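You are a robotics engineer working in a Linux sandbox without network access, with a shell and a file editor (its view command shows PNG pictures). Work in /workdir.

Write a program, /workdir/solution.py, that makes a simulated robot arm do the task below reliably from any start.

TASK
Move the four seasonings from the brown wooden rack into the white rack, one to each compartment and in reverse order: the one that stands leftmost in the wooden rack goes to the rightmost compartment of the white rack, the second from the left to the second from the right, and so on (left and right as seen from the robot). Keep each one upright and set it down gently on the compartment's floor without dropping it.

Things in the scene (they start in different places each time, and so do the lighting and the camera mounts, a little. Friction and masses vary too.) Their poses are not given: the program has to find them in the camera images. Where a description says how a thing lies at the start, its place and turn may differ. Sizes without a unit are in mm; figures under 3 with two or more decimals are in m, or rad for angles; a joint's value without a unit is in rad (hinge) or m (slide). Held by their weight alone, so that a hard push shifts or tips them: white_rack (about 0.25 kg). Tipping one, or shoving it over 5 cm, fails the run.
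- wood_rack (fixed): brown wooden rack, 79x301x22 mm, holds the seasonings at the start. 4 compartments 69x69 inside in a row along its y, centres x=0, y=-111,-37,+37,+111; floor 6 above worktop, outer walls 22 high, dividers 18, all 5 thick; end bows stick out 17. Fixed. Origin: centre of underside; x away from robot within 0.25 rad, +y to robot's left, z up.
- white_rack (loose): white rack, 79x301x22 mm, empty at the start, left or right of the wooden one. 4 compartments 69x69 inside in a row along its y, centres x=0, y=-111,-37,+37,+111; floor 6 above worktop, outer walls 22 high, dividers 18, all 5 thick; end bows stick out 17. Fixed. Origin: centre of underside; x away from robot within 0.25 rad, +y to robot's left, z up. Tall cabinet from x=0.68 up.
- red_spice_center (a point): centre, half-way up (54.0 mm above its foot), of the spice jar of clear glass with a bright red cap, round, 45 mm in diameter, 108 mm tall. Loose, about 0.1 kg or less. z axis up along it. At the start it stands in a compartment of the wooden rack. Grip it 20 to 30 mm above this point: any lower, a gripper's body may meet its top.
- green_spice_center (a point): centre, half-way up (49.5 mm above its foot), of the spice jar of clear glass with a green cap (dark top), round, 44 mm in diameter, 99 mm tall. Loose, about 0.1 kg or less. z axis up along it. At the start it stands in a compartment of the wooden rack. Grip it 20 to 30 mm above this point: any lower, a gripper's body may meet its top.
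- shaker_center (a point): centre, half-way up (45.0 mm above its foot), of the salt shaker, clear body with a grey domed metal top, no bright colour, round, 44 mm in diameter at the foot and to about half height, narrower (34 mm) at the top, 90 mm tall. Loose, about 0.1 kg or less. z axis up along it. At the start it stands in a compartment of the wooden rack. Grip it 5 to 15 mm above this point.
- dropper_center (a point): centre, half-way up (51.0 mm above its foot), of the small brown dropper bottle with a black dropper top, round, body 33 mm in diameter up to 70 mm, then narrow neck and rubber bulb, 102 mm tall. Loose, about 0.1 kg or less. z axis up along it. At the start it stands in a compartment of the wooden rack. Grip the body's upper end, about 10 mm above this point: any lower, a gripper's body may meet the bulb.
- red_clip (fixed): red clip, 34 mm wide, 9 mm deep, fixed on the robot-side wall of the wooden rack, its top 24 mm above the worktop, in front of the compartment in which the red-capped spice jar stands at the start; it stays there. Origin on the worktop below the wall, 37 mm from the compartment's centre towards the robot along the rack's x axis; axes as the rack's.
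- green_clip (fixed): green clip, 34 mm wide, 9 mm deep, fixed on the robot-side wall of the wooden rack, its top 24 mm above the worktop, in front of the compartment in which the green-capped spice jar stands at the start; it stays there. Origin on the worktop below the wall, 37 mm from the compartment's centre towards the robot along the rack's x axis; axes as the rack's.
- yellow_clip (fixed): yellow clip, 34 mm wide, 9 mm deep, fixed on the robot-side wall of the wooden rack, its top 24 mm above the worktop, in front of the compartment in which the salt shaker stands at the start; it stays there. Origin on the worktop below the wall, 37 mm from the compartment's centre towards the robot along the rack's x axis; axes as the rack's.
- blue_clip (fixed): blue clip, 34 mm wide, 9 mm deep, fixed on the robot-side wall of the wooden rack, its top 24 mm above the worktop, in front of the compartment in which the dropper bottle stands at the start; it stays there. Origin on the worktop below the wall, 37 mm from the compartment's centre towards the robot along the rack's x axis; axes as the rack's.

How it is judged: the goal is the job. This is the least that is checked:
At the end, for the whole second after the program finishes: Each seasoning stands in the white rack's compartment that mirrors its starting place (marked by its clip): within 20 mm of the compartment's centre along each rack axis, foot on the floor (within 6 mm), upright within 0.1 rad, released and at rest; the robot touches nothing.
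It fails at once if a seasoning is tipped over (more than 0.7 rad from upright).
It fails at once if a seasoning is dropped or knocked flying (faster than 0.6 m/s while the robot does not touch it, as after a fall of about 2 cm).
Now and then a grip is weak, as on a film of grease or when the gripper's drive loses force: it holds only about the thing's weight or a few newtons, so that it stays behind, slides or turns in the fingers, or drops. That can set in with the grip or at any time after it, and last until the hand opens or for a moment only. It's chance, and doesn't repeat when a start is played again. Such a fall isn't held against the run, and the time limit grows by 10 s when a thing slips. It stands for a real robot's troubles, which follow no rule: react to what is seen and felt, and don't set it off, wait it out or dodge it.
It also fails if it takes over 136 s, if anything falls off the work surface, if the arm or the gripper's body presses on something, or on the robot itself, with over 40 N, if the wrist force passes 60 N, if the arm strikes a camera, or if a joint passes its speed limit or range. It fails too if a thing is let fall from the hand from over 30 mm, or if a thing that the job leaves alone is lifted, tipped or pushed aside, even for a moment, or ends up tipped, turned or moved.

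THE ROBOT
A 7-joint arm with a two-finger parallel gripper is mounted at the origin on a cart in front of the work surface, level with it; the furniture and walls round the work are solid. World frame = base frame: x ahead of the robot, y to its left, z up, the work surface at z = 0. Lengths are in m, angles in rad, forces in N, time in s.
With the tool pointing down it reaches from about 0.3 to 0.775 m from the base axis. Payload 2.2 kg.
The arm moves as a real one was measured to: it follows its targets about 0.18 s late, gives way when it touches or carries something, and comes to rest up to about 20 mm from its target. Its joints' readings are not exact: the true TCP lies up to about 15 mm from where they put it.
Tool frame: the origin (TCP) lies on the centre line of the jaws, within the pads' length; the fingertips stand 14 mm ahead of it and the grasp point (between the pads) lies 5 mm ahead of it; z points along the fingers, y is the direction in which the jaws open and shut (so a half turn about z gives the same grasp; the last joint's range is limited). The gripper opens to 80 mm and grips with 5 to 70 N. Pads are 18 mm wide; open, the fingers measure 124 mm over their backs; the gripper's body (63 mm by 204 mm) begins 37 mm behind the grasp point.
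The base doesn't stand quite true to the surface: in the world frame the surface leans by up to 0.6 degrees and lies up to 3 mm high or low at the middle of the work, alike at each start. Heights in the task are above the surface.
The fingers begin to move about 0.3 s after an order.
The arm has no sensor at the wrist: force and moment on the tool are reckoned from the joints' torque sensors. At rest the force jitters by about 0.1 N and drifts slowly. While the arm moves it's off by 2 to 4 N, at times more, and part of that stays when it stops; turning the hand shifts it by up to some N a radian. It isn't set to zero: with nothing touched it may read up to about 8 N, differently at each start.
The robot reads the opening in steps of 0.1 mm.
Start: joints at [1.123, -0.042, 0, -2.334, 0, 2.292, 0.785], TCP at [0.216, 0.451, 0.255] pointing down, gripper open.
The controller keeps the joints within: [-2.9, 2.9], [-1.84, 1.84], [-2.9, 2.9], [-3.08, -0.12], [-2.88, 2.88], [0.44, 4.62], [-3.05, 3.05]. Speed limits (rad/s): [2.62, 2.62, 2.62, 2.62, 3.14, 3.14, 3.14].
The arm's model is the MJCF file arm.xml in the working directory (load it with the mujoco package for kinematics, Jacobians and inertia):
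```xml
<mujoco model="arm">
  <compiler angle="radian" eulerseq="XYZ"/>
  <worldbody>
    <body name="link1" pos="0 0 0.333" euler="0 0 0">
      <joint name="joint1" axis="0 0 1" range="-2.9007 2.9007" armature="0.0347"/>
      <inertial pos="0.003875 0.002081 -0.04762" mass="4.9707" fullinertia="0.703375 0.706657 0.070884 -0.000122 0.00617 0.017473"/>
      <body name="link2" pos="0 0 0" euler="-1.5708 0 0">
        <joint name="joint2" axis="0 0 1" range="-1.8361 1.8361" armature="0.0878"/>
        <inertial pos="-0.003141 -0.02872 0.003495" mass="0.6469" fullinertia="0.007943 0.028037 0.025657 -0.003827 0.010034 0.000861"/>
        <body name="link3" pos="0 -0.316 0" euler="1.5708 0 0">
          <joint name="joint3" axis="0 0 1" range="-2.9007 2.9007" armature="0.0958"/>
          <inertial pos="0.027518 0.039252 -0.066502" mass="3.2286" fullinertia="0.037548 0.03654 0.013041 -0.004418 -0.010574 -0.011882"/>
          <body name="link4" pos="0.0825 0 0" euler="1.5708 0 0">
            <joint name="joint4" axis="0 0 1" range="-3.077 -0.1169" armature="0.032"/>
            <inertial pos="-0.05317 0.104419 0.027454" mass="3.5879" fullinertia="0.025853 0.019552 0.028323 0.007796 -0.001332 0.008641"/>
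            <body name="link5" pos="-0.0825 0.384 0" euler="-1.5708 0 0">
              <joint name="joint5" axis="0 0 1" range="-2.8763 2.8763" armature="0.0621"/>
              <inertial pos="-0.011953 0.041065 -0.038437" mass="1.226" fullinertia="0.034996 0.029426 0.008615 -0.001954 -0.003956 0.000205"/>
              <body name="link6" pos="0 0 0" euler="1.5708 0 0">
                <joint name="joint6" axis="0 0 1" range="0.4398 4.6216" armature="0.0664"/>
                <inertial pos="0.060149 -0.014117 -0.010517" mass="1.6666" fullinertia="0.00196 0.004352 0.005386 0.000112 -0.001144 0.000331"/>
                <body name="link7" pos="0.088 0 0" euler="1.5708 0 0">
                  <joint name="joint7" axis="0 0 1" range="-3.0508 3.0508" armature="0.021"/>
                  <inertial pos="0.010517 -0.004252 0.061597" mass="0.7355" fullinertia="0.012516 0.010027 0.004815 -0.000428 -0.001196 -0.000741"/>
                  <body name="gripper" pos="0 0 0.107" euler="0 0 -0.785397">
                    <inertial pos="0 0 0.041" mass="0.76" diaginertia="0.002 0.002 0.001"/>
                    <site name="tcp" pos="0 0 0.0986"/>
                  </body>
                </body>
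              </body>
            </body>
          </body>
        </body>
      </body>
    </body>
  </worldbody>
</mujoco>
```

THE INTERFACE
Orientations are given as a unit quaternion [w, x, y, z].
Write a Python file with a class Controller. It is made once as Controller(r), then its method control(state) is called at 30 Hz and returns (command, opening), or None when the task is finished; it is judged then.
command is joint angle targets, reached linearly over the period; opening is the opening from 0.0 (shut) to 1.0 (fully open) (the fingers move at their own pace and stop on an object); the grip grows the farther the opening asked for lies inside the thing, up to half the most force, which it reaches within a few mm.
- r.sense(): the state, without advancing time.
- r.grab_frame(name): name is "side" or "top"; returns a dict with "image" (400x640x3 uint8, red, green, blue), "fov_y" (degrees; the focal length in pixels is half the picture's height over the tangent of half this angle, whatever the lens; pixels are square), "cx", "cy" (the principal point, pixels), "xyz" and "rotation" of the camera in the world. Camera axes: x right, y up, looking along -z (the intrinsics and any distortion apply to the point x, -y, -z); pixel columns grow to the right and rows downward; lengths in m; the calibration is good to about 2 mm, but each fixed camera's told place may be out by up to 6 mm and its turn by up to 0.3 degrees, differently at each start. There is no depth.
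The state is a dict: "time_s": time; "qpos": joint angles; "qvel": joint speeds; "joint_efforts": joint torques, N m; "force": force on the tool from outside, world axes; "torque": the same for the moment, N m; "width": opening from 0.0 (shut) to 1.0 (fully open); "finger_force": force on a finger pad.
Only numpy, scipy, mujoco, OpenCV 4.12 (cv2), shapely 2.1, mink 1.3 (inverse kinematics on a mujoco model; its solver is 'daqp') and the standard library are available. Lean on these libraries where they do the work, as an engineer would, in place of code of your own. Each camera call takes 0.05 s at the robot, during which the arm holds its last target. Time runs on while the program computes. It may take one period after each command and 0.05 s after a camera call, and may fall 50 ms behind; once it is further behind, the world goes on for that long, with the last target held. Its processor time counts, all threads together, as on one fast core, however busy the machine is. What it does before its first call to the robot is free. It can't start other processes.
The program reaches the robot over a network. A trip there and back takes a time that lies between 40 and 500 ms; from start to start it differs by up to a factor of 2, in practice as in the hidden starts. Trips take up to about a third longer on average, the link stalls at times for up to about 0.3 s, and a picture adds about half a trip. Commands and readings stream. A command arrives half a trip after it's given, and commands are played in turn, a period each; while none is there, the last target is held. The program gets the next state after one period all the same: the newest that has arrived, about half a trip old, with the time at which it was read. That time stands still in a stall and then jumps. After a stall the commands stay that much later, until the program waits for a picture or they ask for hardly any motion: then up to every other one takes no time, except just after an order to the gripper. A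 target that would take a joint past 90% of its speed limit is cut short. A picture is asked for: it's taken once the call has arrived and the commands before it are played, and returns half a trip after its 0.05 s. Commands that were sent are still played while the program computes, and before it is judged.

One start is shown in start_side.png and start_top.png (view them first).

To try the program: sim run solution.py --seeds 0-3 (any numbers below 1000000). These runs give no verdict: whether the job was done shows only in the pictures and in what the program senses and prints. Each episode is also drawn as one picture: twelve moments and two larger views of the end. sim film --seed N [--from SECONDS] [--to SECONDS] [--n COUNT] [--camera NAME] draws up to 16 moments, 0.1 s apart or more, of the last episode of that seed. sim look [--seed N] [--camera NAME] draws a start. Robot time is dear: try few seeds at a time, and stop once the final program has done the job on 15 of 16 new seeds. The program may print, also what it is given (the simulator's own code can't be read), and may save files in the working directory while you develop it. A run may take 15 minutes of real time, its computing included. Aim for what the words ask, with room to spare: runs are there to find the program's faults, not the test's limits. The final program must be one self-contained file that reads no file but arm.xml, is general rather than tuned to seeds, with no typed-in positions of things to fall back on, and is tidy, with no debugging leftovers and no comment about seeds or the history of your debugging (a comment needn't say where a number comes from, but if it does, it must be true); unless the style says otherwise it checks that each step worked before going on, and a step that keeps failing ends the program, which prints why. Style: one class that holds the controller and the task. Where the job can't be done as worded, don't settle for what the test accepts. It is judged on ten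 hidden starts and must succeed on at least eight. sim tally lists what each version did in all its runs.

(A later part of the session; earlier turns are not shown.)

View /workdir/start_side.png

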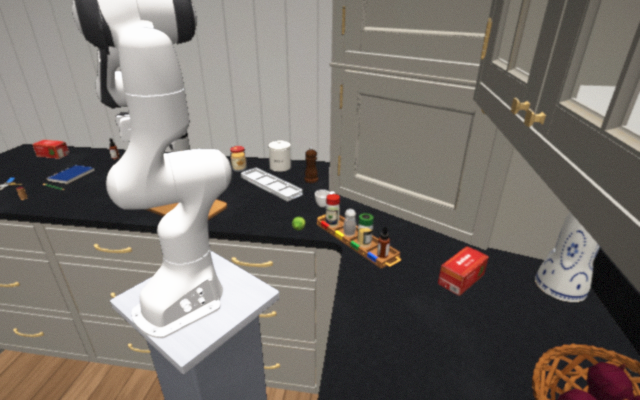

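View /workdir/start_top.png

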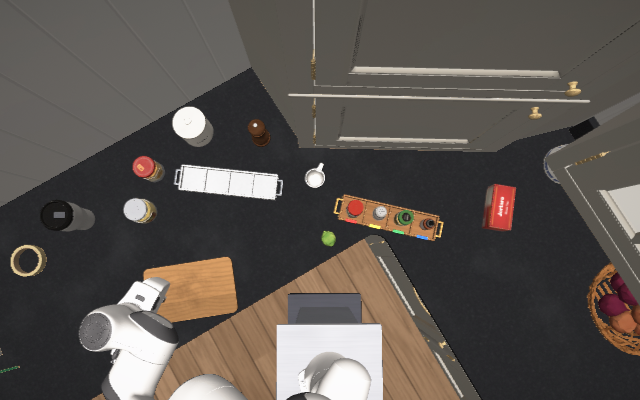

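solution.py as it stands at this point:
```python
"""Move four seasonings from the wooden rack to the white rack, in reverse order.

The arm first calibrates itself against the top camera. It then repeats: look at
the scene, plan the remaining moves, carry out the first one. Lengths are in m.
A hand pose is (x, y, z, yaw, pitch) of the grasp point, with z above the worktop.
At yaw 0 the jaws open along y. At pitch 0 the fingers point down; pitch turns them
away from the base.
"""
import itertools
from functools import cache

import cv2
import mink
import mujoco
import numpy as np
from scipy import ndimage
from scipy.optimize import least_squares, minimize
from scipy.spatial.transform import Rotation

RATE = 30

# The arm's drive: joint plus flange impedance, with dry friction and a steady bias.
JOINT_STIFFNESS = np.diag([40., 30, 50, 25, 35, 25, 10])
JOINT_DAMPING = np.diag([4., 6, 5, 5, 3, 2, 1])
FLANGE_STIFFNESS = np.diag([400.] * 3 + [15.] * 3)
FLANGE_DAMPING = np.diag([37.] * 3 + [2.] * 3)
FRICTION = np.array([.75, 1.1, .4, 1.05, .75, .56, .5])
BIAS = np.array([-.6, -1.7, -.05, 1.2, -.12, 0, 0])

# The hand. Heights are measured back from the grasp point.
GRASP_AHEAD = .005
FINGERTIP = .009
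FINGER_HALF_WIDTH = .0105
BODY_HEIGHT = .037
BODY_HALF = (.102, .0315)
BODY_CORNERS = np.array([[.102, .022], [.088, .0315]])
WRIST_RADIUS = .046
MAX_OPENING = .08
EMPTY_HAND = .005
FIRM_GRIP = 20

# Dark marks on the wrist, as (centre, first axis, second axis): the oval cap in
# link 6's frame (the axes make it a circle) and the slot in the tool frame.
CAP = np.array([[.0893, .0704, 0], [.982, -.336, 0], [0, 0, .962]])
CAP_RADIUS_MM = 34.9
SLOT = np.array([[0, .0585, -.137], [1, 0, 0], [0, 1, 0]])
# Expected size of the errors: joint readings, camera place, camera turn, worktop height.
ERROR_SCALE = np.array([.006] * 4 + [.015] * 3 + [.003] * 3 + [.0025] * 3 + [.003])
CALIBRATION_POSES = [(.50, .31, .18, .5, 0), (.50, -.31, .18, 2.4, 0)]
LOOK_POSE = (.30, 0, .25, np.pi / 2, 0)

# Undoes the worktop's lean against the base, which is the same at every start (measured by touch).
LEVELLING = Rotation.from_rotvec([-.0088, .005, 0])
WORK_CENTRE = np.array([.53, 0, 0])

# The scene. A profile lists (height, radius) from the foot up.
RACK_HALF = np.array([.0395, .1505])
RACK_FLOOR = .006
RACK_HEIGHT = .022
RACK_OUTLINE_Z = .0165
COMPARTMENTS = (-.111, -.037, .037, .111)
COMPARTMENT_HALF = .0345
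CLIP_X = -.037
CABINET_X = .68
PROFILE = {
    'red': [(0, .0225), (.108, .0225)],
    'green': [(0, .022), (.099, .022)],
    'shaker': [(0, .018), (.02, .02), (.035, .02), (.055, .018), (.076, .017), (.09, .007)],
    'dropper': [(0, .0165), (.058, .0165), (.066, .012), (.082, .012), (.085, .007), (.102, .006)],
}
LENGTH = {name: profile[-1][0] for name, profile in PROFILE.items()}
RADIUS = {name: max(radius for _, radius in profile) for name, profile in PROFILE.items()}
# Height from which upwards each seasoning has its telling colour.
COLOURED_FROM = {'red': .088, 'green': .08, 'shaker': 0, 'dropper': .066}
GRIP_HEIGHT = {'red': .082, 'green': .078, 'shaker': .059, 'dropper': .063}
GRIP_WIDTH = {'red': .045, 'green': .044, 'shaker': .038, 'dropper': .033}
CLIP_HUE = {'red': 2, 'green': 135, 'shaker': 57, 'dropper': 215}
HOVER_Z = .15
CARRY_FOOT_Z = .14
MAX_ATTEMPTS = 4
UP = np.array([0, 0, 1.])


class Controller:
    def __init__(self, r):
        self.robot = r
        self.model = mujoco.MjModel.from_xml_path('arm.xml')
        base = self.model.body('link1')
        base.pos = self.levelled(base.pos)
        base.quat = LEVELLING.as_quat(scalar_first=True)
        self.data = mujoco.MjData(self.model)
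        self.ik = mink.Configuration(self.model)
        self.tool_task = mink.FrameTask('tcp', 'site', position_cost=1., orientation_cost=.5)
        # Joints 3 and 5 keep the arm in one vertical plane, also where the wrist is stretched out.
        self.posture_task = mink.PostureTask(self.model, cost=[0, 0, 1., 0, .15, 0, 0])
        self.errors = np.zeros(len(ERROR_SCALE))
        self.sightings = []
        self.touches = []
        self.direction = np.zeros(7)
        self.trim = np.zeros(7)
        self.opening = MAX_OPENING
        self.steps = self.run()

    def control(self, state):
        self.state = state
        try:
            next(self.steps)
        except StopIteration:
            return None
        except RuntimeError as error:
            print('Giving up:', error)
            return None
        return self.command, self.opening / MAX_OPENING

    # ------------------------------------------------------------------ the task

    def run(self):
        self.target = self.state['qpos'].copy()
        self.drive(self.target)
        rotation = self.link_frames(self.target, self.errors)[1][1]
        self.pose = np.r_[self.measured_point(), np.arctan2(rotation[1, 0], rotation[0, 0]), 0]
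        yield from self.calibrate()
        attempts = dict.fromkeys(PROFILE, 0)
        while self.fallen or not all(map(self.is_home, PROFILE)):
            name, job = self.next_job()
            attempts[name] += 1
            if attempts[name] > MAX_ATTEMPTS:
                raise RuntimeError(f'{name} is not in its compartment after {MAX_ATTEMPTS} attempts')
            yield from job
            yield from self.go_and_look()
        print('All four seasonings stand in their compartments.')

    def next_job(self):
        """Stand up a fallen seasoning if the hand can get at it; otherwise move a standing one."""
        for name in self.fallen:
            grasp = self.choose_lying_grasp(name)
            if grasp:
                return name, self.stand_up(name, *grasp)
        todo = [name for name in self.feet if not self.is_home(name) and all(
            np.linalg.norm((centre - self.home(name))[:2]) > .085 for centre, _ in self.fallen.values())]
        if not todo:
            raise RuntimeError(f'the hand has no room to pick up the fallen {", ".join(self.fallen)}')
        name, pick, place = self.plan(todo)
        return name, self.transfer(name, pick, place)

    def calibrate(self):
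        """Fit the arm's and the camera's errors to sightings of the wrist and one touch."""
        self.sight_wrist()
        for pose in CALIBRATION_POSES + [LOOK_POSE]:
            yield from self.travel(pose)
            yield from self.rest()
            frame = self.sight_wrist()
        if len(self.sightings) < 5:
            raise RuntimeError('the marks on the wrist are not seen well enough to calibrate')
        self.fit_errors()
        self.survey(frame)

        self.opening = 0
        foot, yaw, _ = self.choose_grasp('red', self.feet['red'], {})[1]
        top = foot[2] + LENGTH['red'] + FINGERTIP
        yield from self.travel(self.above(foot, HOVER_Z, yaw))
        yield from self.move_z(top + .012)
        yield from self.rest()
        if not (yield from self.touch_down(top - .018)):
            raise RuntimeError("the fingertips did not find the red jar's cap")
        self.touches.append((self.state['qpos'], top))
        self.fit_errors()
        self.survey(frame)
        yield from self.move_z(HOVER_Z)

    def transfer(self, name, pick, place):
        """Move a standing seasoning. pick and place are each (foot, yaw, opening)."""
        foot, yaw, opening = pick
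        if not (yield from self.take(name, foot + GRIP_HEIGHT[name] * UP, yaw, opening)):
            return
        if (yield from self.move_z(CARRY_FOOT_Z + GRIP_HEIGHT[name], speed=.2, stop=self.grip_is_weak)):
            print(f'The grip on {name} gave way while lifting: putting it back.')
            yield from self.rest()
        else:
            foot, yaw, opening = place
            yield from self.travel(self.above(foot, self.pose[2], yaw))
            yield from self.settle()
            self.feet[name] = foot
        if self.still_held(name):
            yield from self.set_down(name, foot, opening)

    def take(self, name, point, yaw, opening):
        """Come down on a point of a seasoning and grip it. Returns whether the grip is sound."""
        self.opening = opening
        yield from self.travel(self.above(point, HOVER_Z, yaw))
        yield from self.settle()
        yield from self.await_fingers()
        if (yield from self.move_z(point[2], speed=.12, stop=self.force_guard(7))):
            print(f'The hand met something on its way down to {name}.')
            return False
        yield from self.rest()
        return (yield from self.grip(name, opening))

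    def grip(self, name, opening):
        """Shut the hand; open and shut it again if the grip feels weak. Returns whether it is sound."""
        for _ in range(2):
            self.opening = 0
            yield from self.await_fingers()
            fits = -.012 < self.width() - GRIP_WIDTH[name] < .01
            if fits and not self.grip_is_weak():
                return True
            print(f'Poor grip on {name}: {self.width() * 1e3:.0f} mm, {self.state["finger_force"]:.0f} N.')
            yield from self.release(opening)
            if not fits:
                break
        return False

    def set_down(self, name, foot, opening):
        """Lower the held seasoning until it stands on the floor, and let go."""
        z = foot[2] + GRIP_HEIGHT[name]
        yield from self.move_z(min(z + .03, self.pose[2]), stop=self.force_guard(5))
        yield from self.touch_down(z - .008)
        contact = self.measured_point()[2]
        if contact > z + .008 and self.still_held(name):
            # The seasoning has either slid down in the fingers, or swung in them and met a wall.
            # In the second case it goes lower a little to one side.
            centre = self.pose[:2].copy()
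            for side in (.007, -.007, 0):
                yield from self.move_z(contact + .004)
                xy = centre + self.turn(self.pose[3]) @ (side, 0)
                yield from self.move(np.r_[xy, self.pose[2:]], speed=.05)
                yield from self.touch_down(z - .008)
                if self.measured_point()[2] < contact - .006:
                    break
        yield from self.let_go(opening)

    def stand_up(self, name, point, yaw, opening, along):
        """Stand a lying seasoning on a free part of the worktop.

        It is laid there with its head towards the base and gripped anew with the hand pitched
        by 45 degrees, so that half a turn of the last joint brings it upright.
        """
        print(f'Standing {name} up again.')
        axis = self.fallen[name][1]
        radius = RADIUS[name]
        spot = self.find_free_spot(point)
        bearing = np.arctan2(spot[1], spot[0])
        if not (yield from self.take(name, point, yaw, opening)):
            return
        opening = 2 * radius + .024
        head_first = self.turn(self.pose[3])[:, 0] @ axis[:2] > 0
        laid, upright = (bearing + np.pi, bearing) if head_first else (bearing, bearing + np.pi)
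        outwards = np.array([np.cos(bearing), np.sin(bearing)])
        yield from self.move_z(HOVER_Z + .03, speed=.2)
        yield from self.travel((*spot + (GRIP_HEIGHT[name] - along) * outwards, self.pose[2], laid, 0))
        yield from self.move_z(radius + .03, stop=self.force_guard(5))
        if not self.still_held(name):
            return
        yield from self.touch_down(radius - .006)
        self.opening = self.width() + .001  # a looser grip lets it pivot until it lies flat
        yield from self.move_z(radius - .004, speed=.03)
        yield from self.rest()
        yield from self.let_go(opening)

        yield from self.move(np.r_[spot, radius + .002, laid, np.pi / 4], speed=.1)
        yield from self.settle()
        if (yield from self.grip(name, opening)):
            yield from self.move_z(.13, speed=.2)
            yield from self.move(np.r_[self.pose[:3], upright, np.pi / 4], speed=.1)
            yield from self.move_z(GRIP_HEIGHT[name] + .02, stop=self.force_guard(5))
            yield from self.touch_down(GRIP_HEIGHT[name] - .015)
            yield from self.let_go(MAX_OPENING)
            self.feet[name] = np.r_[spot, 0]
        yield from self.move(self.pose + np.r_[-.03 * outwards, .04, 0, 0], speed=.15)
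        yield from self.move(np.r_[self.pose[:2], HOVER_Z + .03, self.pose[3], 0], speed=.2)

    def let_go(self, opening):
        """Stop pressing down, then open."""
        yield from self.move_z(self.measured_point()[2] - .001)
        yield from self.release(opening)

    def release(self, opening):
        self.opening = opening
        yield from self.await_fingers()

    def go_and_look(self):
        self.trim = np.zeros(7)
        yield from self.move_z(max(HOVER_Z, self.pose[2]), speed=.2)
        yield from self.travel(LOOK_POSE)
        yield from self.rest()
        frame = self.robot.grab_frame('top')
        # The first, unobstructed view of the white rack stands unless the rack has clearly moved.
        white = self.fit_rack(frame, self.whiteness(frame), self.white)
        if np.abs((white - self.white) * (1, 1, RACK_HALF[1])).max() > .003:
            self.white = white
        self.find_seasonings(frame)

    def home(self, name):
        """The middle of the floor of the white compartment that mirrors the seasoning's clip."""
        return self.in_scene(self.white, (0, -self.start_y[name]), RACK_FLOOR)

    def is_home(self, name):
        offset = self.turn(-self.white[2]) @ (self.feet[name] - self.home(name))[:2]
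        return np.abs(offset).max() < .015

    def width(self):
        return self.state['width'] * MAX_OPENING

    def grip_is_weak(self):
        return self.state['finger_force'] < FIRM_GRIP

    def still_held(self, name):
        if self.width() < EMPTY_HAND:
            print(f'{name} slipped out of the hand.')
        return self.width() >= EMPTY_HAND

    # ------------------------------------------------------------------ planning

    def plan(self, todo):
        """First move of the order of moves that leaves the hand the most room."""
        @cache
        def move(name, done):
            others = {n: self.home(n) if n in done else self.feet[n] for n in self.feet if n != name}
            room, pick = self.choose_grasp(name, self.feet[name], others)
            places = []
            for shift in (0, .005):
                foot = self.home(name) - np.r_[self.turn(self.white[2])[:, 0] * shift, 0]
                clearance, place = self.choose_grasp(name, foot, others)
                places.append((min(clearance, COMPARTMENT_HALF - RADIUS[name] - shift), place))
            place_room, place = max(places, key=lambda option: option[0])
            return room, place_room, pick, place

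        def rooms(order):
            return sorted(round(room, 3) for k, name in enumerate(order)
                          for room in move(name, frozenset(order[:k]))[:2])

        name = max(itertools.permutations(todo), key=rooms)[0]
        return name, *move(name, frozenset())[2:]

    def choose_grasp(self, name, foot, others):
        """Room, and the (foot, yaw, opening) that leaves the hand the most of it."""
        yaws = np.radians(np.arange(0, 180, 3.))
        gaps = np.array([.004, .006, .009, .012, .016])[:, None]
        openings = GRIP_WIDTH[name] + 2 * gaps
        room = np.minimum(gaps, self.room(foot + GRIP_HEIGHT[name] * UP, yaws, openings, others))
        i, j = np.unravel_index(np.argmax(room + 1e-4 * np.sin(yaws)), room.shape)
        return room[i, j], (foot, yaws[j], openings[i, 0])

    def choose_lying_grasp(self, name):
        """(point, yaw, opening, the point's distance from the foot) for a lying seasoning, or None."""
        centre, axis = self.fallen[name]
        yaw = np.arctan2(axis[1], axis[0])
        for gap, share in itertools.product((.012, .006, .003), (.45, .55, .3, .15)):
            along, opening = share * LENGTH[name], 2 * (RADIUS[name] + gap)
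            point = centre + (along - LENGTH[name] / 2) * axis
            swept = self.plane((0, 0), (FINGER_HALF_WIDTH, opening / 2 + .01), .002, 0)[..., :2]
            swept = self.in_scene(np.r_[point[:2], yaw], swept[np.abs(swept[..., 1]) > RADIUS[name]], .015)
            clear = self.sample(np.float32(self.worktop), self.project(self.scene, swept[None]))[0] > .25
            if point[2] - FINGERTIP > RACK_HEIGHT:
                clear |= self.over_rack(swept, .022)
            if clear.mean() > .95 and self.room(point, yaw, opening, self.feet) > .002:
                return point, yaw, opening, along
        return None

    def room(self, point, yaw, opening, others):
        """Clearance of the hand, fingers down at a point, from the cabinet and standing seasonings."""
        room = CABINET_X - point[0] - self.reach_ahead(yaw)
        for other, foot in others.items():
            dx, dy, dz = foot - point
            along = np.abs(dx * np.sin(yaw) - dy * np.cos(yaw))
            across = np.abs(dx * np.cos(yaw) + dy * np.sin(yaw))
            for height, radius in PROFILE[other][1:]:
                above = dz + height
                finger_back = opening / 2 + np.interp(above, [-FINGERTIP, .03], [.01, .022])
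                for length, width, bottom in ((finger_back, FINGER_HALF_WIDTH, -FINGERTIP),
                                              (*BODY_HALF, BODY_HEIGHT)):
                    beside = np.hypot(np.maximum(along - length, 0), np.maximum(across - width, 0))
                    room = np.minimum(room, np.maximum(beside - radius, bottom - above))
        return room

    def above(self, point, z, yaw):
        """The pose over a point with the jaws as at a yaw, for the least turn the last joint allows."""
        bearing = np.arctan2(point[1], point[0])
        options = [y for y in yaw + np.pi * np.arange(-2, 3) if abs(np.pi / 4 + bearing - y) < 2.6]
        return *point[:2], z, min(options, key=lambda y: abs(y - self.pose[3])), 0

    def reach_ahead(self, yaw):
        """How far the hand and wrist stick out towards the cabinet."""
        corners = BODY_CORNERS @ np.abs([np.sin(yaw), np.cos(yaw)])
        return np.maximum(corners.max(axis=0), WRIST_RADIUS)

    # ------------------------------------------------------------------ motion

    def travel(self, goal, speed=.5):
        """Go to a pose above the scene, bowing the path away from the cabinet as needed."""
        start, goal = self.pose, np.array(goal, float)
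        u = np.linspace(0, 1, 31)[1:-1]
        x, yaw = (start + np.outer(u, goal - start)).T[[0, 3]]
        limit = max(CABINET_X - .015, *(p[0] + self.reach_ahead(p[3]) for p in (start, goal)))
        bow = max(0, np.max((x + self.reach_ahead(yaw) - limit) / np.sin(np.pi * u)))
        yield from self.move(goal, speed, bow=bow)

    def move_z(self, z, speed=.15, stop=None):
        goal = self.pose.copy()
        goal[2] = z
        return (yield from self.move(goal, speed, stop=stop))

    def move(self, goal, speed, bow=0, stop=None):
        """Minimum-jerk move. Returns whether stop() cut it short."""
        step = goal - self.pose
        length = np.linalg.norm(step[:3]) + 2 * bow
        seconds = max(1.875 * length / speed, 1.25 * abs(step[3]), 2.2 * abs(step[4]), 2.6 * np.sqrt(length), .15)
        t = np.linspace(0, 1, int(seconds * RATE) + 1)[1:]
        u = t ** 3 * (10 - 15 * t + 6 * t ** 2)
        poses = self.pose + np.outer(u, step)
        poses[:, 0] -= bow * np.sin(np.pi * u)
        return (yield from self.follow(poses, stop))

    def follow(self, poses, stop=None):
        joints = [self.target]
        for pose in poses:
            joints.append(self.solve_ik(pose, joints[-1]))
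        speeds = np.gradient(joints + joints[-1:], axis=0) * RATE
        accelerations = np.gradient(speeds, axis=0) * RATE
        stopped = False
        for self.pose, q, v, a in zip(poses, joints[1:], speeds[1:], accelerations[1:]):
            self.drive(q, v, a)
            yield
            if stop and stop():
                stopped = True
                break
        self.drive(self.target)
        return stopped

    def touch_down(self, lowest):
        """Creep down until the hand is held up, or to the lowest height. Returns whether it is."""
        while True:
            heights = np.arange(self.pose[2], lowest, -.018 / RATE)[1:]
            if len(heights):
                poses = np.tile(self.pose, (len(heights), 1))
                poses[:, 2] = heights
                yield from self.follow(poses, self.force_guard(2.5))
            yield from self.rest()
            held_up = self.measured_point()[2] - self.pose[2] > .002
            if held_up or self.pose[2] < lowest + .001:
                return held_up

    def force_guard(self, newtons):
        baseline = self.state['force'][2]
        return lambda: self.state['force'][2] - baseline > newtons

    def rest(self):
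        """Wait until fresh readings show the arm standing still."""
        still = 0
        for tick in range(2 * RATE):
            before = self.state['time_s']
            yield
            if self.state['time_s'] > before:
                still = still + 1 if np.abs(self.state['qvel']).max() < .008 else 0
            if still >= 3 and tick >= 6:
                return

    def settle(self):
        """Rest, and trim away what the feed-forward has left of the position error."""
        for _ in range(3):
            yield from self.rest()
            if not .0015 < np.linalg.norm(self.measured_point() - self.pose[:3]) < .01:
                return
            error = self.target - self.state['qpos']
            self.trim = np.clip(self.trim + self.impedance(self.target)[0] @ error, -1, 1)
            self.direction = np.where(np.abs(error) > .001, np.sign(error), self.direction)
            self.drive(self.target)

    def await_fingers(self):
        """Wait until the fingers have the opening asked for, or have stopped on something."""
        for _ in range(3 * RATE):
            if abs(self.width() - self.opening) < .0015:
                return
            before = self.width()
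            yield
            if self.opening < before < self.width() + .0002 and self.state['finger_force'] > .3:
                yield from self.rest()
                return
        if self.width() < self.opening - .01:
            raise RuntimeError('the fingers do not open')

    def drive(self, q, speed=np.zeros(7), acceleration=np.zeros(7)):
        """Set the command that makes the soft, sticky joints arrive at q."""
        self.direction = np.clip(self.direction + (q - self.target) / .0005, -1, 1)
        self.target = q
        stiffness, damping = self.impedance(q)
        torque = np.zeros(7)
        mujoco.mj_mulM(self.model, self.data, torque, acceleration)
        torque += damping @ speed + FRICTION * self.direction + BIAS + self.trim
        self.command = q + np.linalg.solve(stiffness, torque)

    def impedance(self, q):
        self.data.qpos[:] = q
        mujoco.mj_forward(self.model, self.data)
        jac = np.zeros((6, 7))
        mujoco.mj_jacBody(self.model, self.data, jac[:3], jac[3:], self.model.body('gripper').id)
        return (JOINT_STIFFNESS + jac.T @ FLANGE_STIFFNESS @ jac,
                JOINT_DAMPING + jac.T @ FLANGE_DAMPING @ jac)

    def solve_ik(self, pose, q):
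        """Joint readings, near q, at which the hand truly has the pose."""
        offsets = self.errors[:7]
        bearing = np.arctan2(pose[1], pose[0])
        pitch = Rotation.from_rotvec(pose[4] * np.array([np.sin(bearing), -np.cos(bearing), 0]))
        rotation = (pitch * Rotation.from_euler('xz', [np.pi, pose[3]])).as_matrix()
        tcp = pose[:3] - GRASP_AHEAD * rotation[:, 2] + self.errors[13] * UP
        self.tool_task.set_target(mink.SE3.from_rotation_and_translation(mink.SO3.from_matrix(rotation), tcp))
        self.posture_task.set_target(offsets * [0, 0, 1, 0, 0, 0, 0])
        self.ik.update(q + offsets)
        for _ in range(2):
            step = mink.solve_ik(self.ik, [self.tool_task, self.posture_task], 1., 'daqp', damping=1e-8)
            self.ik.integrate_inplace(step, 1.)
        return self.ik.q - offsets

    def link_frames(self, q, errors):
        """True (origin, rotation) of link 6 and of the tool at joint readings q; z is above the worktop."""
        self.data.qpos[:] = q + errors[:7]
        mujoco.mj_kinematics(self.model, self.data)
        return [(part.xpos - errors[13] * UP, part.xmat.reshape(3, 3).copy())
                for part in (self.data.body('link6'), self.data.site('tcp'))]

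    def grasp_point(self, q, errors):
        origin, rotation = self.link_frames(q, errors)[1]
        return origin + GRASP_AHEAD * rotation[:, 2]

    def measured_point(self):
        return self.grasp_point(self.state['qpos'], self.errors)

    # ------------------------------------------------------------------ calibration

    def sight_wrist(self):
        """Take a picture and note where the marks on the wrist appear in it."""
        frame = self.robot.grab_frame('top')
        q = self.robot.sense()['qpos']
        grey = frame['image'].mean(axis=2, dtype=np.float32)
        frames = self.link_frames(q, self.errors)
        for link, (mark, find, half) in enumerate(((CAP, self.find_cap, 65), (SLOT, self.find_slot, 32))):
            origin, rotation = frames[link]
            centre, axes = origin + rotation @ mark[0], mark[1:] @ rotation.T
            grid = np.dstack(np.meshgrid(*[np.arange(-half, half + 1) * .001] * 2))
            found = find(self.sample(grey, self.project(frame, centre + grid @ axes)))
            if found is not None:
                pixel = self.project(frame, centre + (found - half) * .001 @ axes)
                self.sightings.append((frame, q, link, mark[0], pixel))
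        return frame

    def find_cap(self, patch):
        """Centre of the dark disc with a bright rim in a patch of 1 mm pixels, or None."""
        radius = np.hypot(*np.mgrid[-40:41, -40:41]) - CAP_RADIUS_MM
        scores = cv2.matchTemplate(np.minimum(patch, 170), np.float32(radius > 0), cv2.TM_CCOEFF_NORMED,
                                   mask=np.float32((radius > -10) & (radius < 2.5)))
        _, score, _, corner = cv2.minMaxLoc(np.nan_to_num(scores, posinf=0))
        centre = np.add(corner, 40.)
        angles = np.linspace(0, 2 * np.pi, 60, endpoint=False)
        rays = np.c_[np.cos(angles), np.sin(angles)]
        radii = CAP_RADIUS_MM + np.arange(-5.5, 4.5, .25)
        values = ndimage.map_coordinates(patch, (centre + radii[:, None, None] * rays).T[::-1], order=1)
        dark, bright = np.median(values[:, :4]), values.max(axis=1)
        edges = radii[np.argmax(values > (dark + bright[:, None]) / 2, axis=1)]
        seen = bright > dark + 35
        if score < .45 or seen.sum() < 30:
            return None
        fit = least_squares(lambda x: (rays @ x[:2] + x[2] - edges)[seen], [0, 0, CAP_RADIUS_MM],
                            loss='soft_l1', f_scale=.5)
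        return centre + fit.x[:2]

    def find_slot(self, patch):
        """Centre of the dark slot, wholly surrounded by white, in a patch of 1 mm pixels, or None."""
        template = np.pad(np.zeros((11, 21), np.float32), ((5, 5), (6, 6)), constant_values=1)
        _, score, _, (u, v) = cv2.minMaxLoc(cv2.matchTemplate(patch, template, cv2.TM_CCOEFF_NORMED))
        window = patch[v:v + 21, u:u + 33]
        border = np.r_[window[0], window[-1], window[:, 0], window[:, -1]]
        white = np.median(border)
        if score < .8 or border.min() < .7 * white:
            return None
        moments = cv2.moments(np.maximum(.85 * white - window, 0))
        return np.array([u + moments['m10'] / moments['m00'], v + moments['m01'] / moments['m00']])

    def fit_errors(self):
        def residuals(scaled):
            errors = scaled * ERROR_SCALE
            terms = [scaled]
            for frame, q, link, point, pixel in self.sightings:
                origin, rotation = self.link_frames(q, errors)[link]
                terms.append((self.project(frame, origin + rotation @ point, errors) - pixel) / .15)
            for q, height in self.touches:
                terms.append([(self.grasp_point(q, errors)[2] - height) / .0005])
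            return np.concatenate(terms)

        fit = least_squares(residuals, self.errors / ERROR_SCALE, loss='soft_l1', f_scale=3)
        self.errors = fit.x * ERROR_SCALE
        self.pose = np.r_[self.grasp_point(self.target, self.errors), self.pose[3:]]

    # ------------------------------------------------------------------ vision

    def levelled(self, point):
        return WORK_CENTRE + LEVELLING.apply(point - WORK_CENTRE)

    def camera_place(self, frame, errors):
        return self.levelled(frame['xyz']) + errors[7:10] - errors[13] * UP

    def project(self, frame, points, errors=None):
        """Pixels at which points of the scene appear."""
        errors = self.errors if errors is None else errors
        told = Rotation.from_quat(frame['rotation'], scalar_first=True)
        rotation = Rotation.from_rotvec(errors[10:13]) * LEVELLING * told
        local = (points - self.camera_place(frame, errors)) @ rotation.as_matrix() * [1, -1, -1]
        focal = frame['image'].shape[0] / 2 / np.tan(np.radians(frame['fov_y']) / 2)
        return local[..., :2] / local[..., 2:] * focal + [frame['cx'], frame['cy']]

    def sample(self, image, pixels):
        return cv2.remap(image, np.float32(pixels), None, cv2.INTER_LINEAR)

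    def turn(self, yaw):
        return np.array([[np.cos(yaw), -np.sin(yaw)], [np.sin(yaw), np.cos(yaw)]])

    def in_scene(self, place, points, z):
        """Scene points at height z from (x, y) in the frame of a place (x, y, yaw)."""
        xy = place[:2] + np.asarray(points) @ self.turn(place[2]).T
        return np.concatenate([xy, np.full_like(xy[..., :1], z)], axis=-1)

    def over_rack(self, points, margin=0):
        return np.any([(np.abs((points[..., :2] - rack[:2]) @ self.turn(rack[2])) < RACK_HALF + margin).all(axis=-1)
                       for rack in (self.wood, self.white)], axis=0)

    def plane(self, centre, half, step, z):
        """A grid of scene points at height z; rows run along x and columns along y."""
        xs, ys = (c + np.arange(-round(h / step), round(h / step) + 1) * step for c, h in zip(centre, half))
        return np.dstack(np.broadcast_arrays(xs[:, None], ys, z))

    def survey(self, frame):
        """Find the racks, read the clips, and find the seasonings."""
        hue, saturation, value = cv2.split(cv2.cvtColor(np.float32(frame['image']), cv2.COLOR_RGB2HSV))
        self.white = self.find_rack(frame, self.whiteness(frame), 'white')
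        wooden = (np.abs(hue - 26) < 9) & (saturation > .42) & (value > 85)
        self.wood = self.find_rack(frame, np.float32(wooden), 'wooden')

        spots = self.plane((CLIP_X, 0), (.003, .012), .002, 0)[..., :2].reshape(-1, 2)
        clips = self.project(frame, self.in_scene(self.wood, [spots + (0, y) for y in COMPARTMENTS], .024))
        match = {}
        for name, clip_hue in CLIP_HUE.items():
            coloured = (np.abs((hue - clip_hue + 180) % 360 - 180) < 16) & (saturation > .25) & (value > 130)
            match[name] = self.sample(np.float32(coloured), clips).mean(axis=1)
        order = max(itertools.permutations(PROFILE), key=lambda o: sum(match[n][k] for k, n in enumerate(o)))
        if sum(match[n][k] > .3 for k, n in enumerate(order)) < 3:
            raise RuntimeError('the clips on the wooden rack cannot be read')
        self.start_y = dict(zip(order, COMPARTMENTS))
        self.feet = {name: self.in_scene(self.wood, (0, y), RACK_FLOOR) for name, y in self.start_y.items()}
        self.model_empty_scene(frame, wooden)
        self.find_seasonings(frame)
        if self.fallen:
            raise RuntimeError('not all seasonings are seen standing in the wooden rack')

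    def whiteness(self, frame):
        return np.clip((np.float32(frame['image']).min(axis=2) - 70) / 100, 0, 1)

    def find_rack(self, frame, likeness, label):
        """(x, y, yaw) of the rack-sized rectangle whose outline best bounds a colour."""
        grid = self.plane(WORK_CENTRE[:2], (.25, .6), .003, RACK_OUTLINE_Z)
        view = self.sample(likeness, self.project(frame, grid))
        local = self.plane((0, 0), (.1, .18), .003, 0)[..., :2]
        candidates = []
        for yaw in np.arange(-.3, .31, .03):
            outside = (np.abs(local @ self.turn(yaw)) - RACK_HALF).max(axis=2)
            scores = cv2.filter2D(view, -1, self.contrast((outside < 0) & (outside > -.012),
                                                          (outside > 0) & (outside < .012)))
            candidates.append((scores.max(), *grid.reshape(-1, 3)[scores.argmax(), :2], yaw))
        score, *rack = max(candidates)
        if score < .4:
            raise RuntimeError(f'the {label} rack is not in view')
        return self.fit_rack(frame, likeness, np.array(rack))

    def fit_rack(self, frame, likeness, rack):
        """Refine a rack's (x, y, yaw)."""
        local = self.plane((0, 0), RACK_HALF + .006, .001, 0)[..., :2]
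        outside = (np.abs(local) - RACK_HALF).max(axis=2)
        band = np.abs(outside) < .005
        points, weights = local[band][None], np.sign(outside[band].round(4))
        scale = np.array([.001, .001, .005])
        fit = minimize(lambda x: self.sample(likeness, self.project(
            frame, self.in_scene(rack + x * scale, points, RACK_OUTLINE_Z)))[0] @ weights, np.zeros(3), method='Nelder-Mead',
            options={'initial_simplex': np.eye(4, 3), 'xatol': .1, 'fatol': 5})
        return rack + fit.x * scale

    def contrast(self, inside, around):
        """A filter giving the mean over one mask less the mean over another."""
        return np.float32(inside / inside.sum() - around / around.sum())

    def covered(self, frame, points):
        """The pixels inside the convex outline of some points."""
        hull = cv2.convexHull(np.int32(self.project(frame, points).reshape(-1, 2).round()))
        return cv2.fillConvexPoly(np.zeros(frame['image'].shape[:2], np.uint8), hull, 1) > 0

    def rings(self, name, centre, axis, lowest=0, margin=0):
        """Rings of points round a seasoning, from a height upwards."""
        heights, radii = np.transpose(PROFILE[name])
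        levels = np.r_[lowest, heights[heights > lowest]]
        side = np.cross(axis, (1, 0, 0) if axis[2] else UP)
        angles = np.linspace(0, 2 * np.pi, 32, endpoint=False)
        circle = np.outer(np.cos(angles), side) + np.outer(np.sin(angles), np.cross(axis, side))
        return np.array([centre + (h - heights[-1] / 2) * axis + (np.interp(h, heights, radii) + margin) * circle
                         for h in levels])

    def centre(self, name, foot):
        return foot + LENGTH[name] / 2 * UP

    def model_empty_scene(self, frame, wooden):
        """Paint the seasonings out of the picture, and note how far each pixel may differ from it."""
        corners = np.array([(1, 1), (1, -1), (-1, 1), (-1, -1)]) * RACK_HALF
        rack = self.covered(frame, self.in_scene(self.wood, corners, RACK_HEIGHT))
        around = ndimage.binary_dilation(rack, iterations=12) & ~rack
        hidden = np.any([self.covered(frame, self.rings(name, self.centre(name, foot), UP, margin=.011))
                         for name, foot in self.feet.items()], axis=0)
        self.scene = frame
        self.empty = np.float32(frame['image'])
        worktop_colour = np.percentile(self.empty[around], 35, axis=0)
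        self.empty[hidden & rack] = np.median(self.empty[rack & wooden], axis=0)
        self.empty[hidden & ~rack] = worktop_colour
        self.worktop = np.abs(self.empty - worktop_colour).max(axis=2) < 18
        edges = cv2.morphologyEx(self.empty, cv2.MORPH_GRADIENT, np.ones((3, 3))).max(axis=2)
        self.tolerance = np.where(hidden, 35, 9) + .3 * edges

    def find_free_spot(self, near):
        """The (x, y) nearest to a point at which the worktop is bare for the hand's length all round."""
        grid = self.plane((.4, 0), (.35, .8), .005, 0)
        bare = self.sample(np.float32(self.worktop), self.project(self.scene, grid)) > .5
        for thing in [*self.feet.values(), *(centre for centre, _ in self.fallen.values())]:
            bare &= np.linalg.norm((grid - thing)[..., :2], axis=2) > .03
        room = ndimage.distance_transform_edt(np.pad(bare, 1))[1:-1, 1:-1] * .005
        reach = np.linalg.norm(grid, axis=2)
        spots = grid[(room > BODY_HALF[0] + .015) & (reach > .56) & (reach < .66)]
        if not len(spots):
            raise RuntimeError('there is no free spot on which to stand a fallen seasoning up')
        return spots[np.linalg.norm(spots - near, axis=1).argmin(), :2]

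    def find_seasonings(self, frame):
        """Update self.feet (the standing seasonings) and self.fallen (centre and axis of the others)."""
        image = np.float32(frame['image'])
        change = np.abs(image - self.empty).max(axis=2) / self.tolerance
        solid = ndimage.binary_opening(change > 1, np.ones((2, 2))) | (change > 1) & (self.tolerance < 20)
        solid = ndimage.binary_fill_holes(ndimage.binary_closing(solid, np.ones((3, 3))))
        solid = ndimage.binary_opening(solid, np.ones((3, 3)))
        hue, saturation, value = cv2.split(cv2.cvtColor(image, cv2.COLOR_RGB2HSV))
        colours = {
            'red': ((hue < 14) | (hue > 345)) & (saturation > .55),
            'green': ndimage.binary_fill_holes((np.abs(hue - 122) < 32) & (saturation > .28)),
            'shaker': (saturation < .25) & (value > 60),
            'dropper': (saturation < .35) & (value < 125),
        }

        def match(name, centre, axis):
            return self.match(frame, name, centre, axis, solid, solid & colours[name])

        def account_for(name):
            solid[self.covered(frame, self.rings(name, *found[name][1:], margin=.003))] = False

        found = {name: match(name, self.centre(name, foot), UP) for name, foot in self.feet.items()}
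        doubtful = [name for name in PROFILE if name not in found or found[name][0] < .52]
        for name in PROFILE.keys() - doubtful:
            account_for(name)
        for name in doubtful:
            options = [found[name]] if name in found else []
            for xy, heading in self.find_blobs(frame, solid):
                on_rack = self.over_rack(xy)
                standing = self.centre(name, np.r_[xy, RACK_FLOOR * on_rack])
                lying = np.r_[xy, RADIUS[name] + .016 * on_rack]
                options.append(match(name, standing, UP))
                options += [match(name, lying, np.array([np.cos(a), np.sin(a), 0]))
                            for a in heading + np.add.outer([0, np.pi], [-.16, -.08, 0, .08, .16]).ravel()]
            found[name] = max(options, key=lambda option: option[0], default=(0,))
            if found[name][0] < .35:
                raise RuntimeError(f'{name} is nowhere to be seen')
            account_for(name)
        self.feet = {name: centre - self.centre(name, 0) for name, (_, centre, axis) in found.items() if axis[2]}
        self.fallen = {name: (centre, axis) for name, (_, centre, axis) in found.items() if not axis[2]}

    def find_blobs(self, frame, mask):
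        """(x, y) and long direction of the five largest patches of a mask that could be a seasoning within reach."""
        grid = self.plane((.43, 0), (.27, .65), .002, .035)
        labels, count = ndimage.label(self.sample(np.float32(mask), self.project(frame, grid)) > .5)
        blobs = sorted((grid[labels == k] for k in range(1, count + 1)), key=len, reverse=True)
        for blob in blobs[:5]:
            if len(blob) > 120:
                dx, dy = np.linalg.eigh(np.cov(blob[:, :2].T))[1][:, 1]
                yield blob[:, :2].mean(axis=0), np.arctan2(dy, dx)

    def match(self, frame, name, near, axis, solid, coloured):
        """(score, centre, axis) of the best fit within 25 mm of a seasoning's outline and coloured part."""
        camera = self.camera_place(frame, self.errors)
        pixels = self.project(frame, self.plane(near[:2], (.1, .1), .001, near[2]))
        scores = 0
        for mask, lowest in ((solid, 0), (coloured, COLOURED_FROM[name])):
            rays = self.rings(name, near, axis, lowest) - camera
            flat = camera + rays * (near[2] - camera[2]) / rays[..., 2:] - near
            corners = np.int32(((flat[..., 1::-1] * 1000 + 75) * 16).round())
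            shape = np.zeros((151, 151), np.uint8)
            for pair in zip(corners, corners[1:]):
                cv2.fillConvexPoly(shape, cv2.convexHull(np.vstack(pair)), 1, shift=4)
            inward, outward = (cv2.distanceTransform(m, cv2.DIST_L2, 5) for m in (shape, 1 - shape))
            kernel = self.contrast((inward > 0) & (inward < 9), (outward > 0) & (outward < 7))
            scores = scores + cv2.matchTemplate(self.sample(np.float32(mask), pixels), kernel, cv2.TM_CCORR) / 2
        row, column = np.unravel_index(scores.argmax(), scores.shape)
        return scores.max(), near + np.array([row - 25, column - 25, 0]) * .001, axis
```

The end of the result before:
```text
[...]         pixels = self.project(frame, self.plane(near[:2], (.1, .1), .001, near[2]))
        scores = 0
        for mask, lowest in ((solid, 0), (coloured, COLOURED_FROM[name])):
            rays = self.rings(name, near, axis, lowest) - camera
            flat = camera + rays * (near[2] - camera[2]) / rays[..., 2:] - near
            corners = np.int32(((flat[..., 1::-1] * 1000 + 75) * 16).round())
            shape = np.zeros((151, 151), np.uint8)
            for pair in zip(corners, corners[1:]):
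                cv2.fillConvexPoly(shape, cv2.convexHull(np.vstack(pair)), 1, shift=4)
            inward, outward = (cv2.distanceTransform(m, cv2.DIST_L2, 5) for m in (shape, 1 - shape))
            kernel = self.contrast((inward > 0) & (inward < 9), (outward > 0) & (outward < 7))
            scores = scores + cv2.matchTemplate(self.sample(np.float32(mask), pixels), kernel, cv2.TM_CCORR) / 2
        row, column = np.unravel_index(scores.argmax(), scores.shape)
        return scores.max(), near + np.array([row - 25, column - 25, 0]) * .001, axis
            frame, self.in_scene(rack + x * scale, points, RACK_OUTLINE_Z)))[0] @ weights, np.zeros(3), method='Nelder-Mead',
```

```bash
cd /workdir; python - <<'E'
s=open('solution.py').read()
def R(a,b):
    global s
    assert a in s,a
    s=s.replace(a,b)
R("""        fit = minimize(lambda x: self.sample(likeness, self.project(
            frame, self.in_scene(rack + x * scale, points, RACK_OUTLINE_Z)))[0] @ weights, np.zeros(3), method='Nelder-Mead',
            options={'initial_simplex': np.eye(4, 3), 'xatol': .1, 'fatol': 5})
""","""
        def misfit(x):
            pixels = self.project(frame, self.in_scene(rack + x * scale, points, RACK_OUTLINE_Z))
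            return self.sample(likeness, pixels)[0] @ weights

        fit = minimize(misfit, np.zeros(3), method='Nelder-Mead',
                       options={'initial_simplex': np.eye(4, 3), 'xatol': .1, 'fatol': 5})
""")
R("CARRY_FOOT_Z = .14\n","CARRY_FOOT_Z = .14\nSPIN_Z = .13\n");R("move_z(.13,","move_z(SPIN_Z,")
R("# The hand. Heights are measured back from the grasp point.","# The hand. The fingertips lie ahead of the grasp point and the body behind it.")
R("FIRM_GRIP = 20\n","FIRM_GRIP = 20  # N\n")
R("# The scene. A profile lists (height, radius) from the foot up.","# The scene. A profile lists (height, radius) from the foot up, as the camera sees it.")
open('solution.py','w').write(s)
E
(cat solution.py devtail.py droptail.py; echo "DROP='dropper';FRAC=.1") > drop.py;(cat solution.py devtail.py droptail.py; echo "DROP='shaker';FRAC=.05") > drop2.py;(cat solution.py devtail.py droptail.py; echo "DROP='red';FRAC=.05") > drop3.py
sim run drop.py --seeds 1 >o1 & sim run drop2.py --seeds 2 >o2 & sim run drop3.py --seeds 5 > o3; wait; cat o1 o2 o3 | grep -v " err "
```

```text
seed 1: ran (115.36 s, 1.38 s of it while the program computed)
  peaks (forces smoothed over 0.04 s; joint_speed as a share of its limit): {'wrist_N': 5.39, 'joint_speed': 0.75}
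  printed:
    6.5 see [501.6, 258.9, -45.4] [('g', 0.68), ('r', 0.78), ('d', 0.72), ('s', 0.81)] 
    10.3 touch True z-low 18.0 cmd 15.0 w 0.4 ff 1.6
    10.3 see [501.7, 259.0, -45.5] [('g', 0.68), ('r', 0.78), ('d', 0.72), ('s', 0.81)] 
    10.9 plan green [([0.515, -0.348], 90, 76), ([0.507, 0.37], 90, 76)]
    22.5 touch True z-low 8.2 cmd 5.0 w 42.1 ff 35.0
    26.0 see [501.7, 259.0, -45.5] [('g', 0.75, [1.0, 1.0]), ('r', 0.77), ('d', 0.76), ('s', 0.81)] 
    26.0 plan red [([0.499, -0.272], 90, 77), ([0.503, 0.296], 90, 77)]
    37.9 touch True z-low 8.6 cmd 5.6 w 42.9 ff 35.0
    41.4 see [501.7, 259.0, -45.5] [('g', 0.76, [1.0, 1.0]), ('r', 0.77, [1.0, -2.0]), ('d', 0.75), ('s', 0.82)] 
    41.4 plan dropper [([0.481, -0.202], 90, 65), ([0.5, 0.222], 90, 65)]
    49.9 dropped
    dropper slipped out of the hand.
    51.9 see [501.7, 259.0, -45.5] [('g', 0.76, [1.0, 1.0]), ('r', 0.77, [1.0, -2.0]), ('s', 0.82)] {'dropper': (array([0.574, 0.05 , 0.016]), array([0.87, 0.5 , 0.  ]), 0.7076625823974609)}
    Standing dropper up again.
    64.7 touch True z-low 7.4 cmd 4.2 w 31.1 ff 35.0
    76.0 touch True z-low 14.1 cmd 11.0 w 31.0 ff 35.0
    82.9 see [501.7, 259.0, -45.5] [('g', 0.75, [1.0, 1.0]), ('r', 0.77, [1.0, -2.0]), ('s', 0.82), ('d', 0.76)] 
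    82.9 plan shaker [([0.464, -0.124], 90, 70), ([0.497, 0.148], 90, 70)]
    94.1 touch True z-low 9.0 cmd 5.0 w 34.3 ff 34.6
    97.4 see [501.7, 259.0, -45.5] [('g', 0.75, [1.0, 1.0]), ('r', 0.76, [1.0, -2.0]), ('s', 0.84, [0.0, 0.0]), ('d', 0.76)] 
    97.4 plan dropper [([0.327, -0.458], 90, 65), ([0.5, 0.222], 90, 65)]
    110.3 touch True z-low 7.4 cmd 0.2 w 30.6 ff 35.0
    113.7 see [501.7, 259.0, -45.5] [('g', 0.75, [1.0, 1.0]), ('r', 0.76, [1.0, -2.0]), ('s', 0.83, [0.0, 0.0]), ('d', 0.73, [0.0, -4.0])] 
    All four seasonings stand in their compartments.
    /workdir/data/run_1799225393291800993.pkl
seed 1 drawn, picture: /workdir/pics/film_43_1.png
1 run
seed 2: ran (118.39 s, 1.27 s of it while the program computed)
  peaks (forces smoothed over 0.04 s; joint_speed as a share of its limit): {'wrist_N': 4.3, 'joint_speed': 0.72}
  printed:
    6.7 see [589.2, -296.4, -223.1] [('s', 0.78), ('r', 0.81), ('d', 0.71), ('g', 0.73)] 
    10.4 touch True z-low 19.4 cmd 15.6 w 0.4 ff 1.8
    10.4 see [589.0, -296.0, -222.8] [('s', 0.78), ('r', 0.81), ('d', 0.71), ('g', 0.72)] 
    11.1 plan shaker [([0.545, 0.076], 90, 70), ([0.614, -0.188], 12, 70)]
    18.9 dropped
    shaker slipped out of the hand.
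    21.2 see [589.0, -296.0, -222.8] [('r', 0.81), ('d', 0.71), ('g', 0.72)] {'shaker': (array([ 0.546, -0.096,  0.02 ]), array([ 0.21, -0.98,  0.  ]), 0.7828555107116699)}
    Standing shaker up again.
    35.0 touch True z-low 7.1 cmd 2.4 w 40.5 ff 35.0
    47.4 touch True z-low 15.1 cmd 10.4 w 35.7 ff 34.7
    52.7 see [589.0, -296.0, -222.8] [('r', 0.81), ('d', 0.71), ('g', 0.72), ('s', 0.74)] 
    52.7 plan shaker [([0.319, -0.457], 90, 70), ([0.614, -0.188], 12, 70)]
    65.0 touch True z-low 7.3 cmd 4.4 w 34.8 ff 34.7
    68.7 see [589.0, -296.0, -222.8] [('r', 0.81), ('d', 0.71), ('g', 0.72), ('s', 0.84, [-3.0, -1.0])] 
    68.7 plan red [([0.56, 0.153], 90, 77), ([0.597, -0.26], 24, 77)]
    80.1 touch True z-low 8.1 cmd 3.8 w 43.3 ff 35.0
    83.5 see [589.0, -296.0, -222.8] [('r', 0.76, [-1.0, 1.0]), ('d', 0.71), ('g', 0.72), ('s', 0.84, [-3.0, -1.0])] 
    83.5 plan dropper [([0.578, 0.222], 48, 57), ([0.576, -0.331], 48, 65)]
    95.9 touch True z-low 7.6 cmd 0.2 w 30.6 ff 35.0
    99.5 see [589.0, -296.0, -222.8] [('r', 0.75, [-1.0, 1.0]), ('d', 0.73, [-5.9, 4.1]), ('g', 0.72), ('s', 0.84, [-3.0, -1.0])] 
    99.5 plan green [([0.588, 0.302], 33, 76), ([0.564, -0.404], 60, 76)]
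    112.9 touch True z-low 8.4 cmd 2.6 w 42.0 ff 34.9
    116.8 see [589.0, -296.0, -222.8] [('r', 0.75, [-1.0, 1.0]), ('d', 0.72, [-5.9, 4.1]), ('g', 0.66, [-1.0, 0.0]), ('s', 0.84, [-3.0, -1.0])] 
    All four seasonings stand in their compartments.
    /workdir/data/run_1799225395055025165.pkl
seed 2 drawn, picture: /workdir/pics/film_44_2.png
1 run
seed 5: ran (130.33 s, 1.54 s of it while the program computed)
  peaks (forces smoothed over 0.04 s; joint_speed as a share of its limit): {'wrist_N': 5.0, 'joint_speed': 0.71}
  printed:
    6.8 see [457.7, 305.4, -230.3] [('s', 0.72), ('d', 0.68), ('g', 0.72), ('r', 0.81)] 
    10.6 touch True z-low 17.1 cmd 14.4 w 0.4 ff 1.5
    10.6 see [457.8, 305.6, -230.8] [('s', 0.72), ('d', 0.69), ('g', 0.72), ('r', 0.81)] 
    11.3 plan shaker [([0.54, -0.383], 90, 70), ([0.483, 0.414], 90, 70)]
    24.0 touch True z-low 7.7 cmd 2.0 w 34.4 ff 34.7
    27.7 see [457.8, 305.6, -230.8] [('s', 0.7, [0.0, -4.0]), ('d', 0.69), ('g', 0.71), ('r', 0.8)] 
    27.7 plan green [([0.562, -0.24], 63, 76), ([0.449, 0.27], 90, 76)]
    39.6 touch True z-low 8.1 cmd 1.4 w 41.8 ff 35.0
    43.0 see [457.8, 305.6, -230.8] [('s', 0.7, [0.0, -3.0]), ('d', 0.72), ('g', 0.76, [0.0, 1.0]), ('r', 0.79)] 
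    43.0 plan dropper [([0.548, -0.305], 90, 65), ([0.466, 0.342], 90, 65)]
    The grip on dropper gave way while lifting: putting it back.
    48.5 WEAK 19.7 [ 0.548 -0.305  0.186  1.571  0.   ]
    52.6 touch True z-low 5.3 cmd 0.2 w 31.4 ff 9.6
    56.4 see [457.8, 305.6, -230.8] [('s', 0.7, [0.0, -3.0]), ('d', 0.69), ('g', 0.76, [0.0, 1.0]), ('r', 0.79)] 
    56.4 plan dropper [([0.547, -0.305], 90, 65), ([0.466, 0.342], 90, 65)]
    68.9 touch True z-low 8.1 cmd 4.4 w 30.6 ff 35.0
    72.6 see [457.8, 305.6, -230.8] [('s', 0.7, [0.0, -3.0]), ('d', 0.7, [1.0, -3.0]), ('g', 0.76, [0.0, 1.0]), ('r', 0.79)] 
    72.6 plan red [([0.566, -0.156], 57, 77), ([0.432, 0.198], 90, 77)]
    80.7 dropped
    red slipped out of the hand.
    82.5 see [457.8, 305.6, -230.8] [('s', 0.7, [0.0, -3.0]), ('d', 0.7, [1.0, -3.0]), ('g', 0.76, [0.0, 1.0])] {'red': (array([0.555, 0.062, 0.022]), array([0.35, 0.94, 0.  ]), 0.7597167491912842)}
    Standing red up again.
    95.1 touch True z-low 7.2 cmd 4.2 w 43.5 ff 35.0
    106.2 touch True z-low 17.7 cmd 15.2 w 43.5 ff 35.0
    113.1 see [457.8, 305.6, -230.8] [('s', 0.7, [0.0, -3.0]), ('d', 0.7, [1.0, -3.0]), ('g', 0.76, [0.0, 1.0]), ('r', 0.83)] 
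    113.1 plan red [([0.325, -0.461], 90, 77), ([0.432, 0.198], 90, 77)]
    125.1 touch True z-low 7.7 cmd 5.0 w 43.3 ff 35.0
    128.7 see [457.8, 305.6, -230.8] [('s', 0.7, [0.0, -3.0]), ('d', 0.7, [1.0, -3.0]), ('g', 0.76, [0.0, 1.0]), ('r', 0.79, [1.0, -2.0])] 
    All four seasonings stand in their compartments.
    /workdir/data/run_1799225392019120142.pkl
seed 5 drawn, picture: /workdir/pics/film_45_5.png
1 run
```

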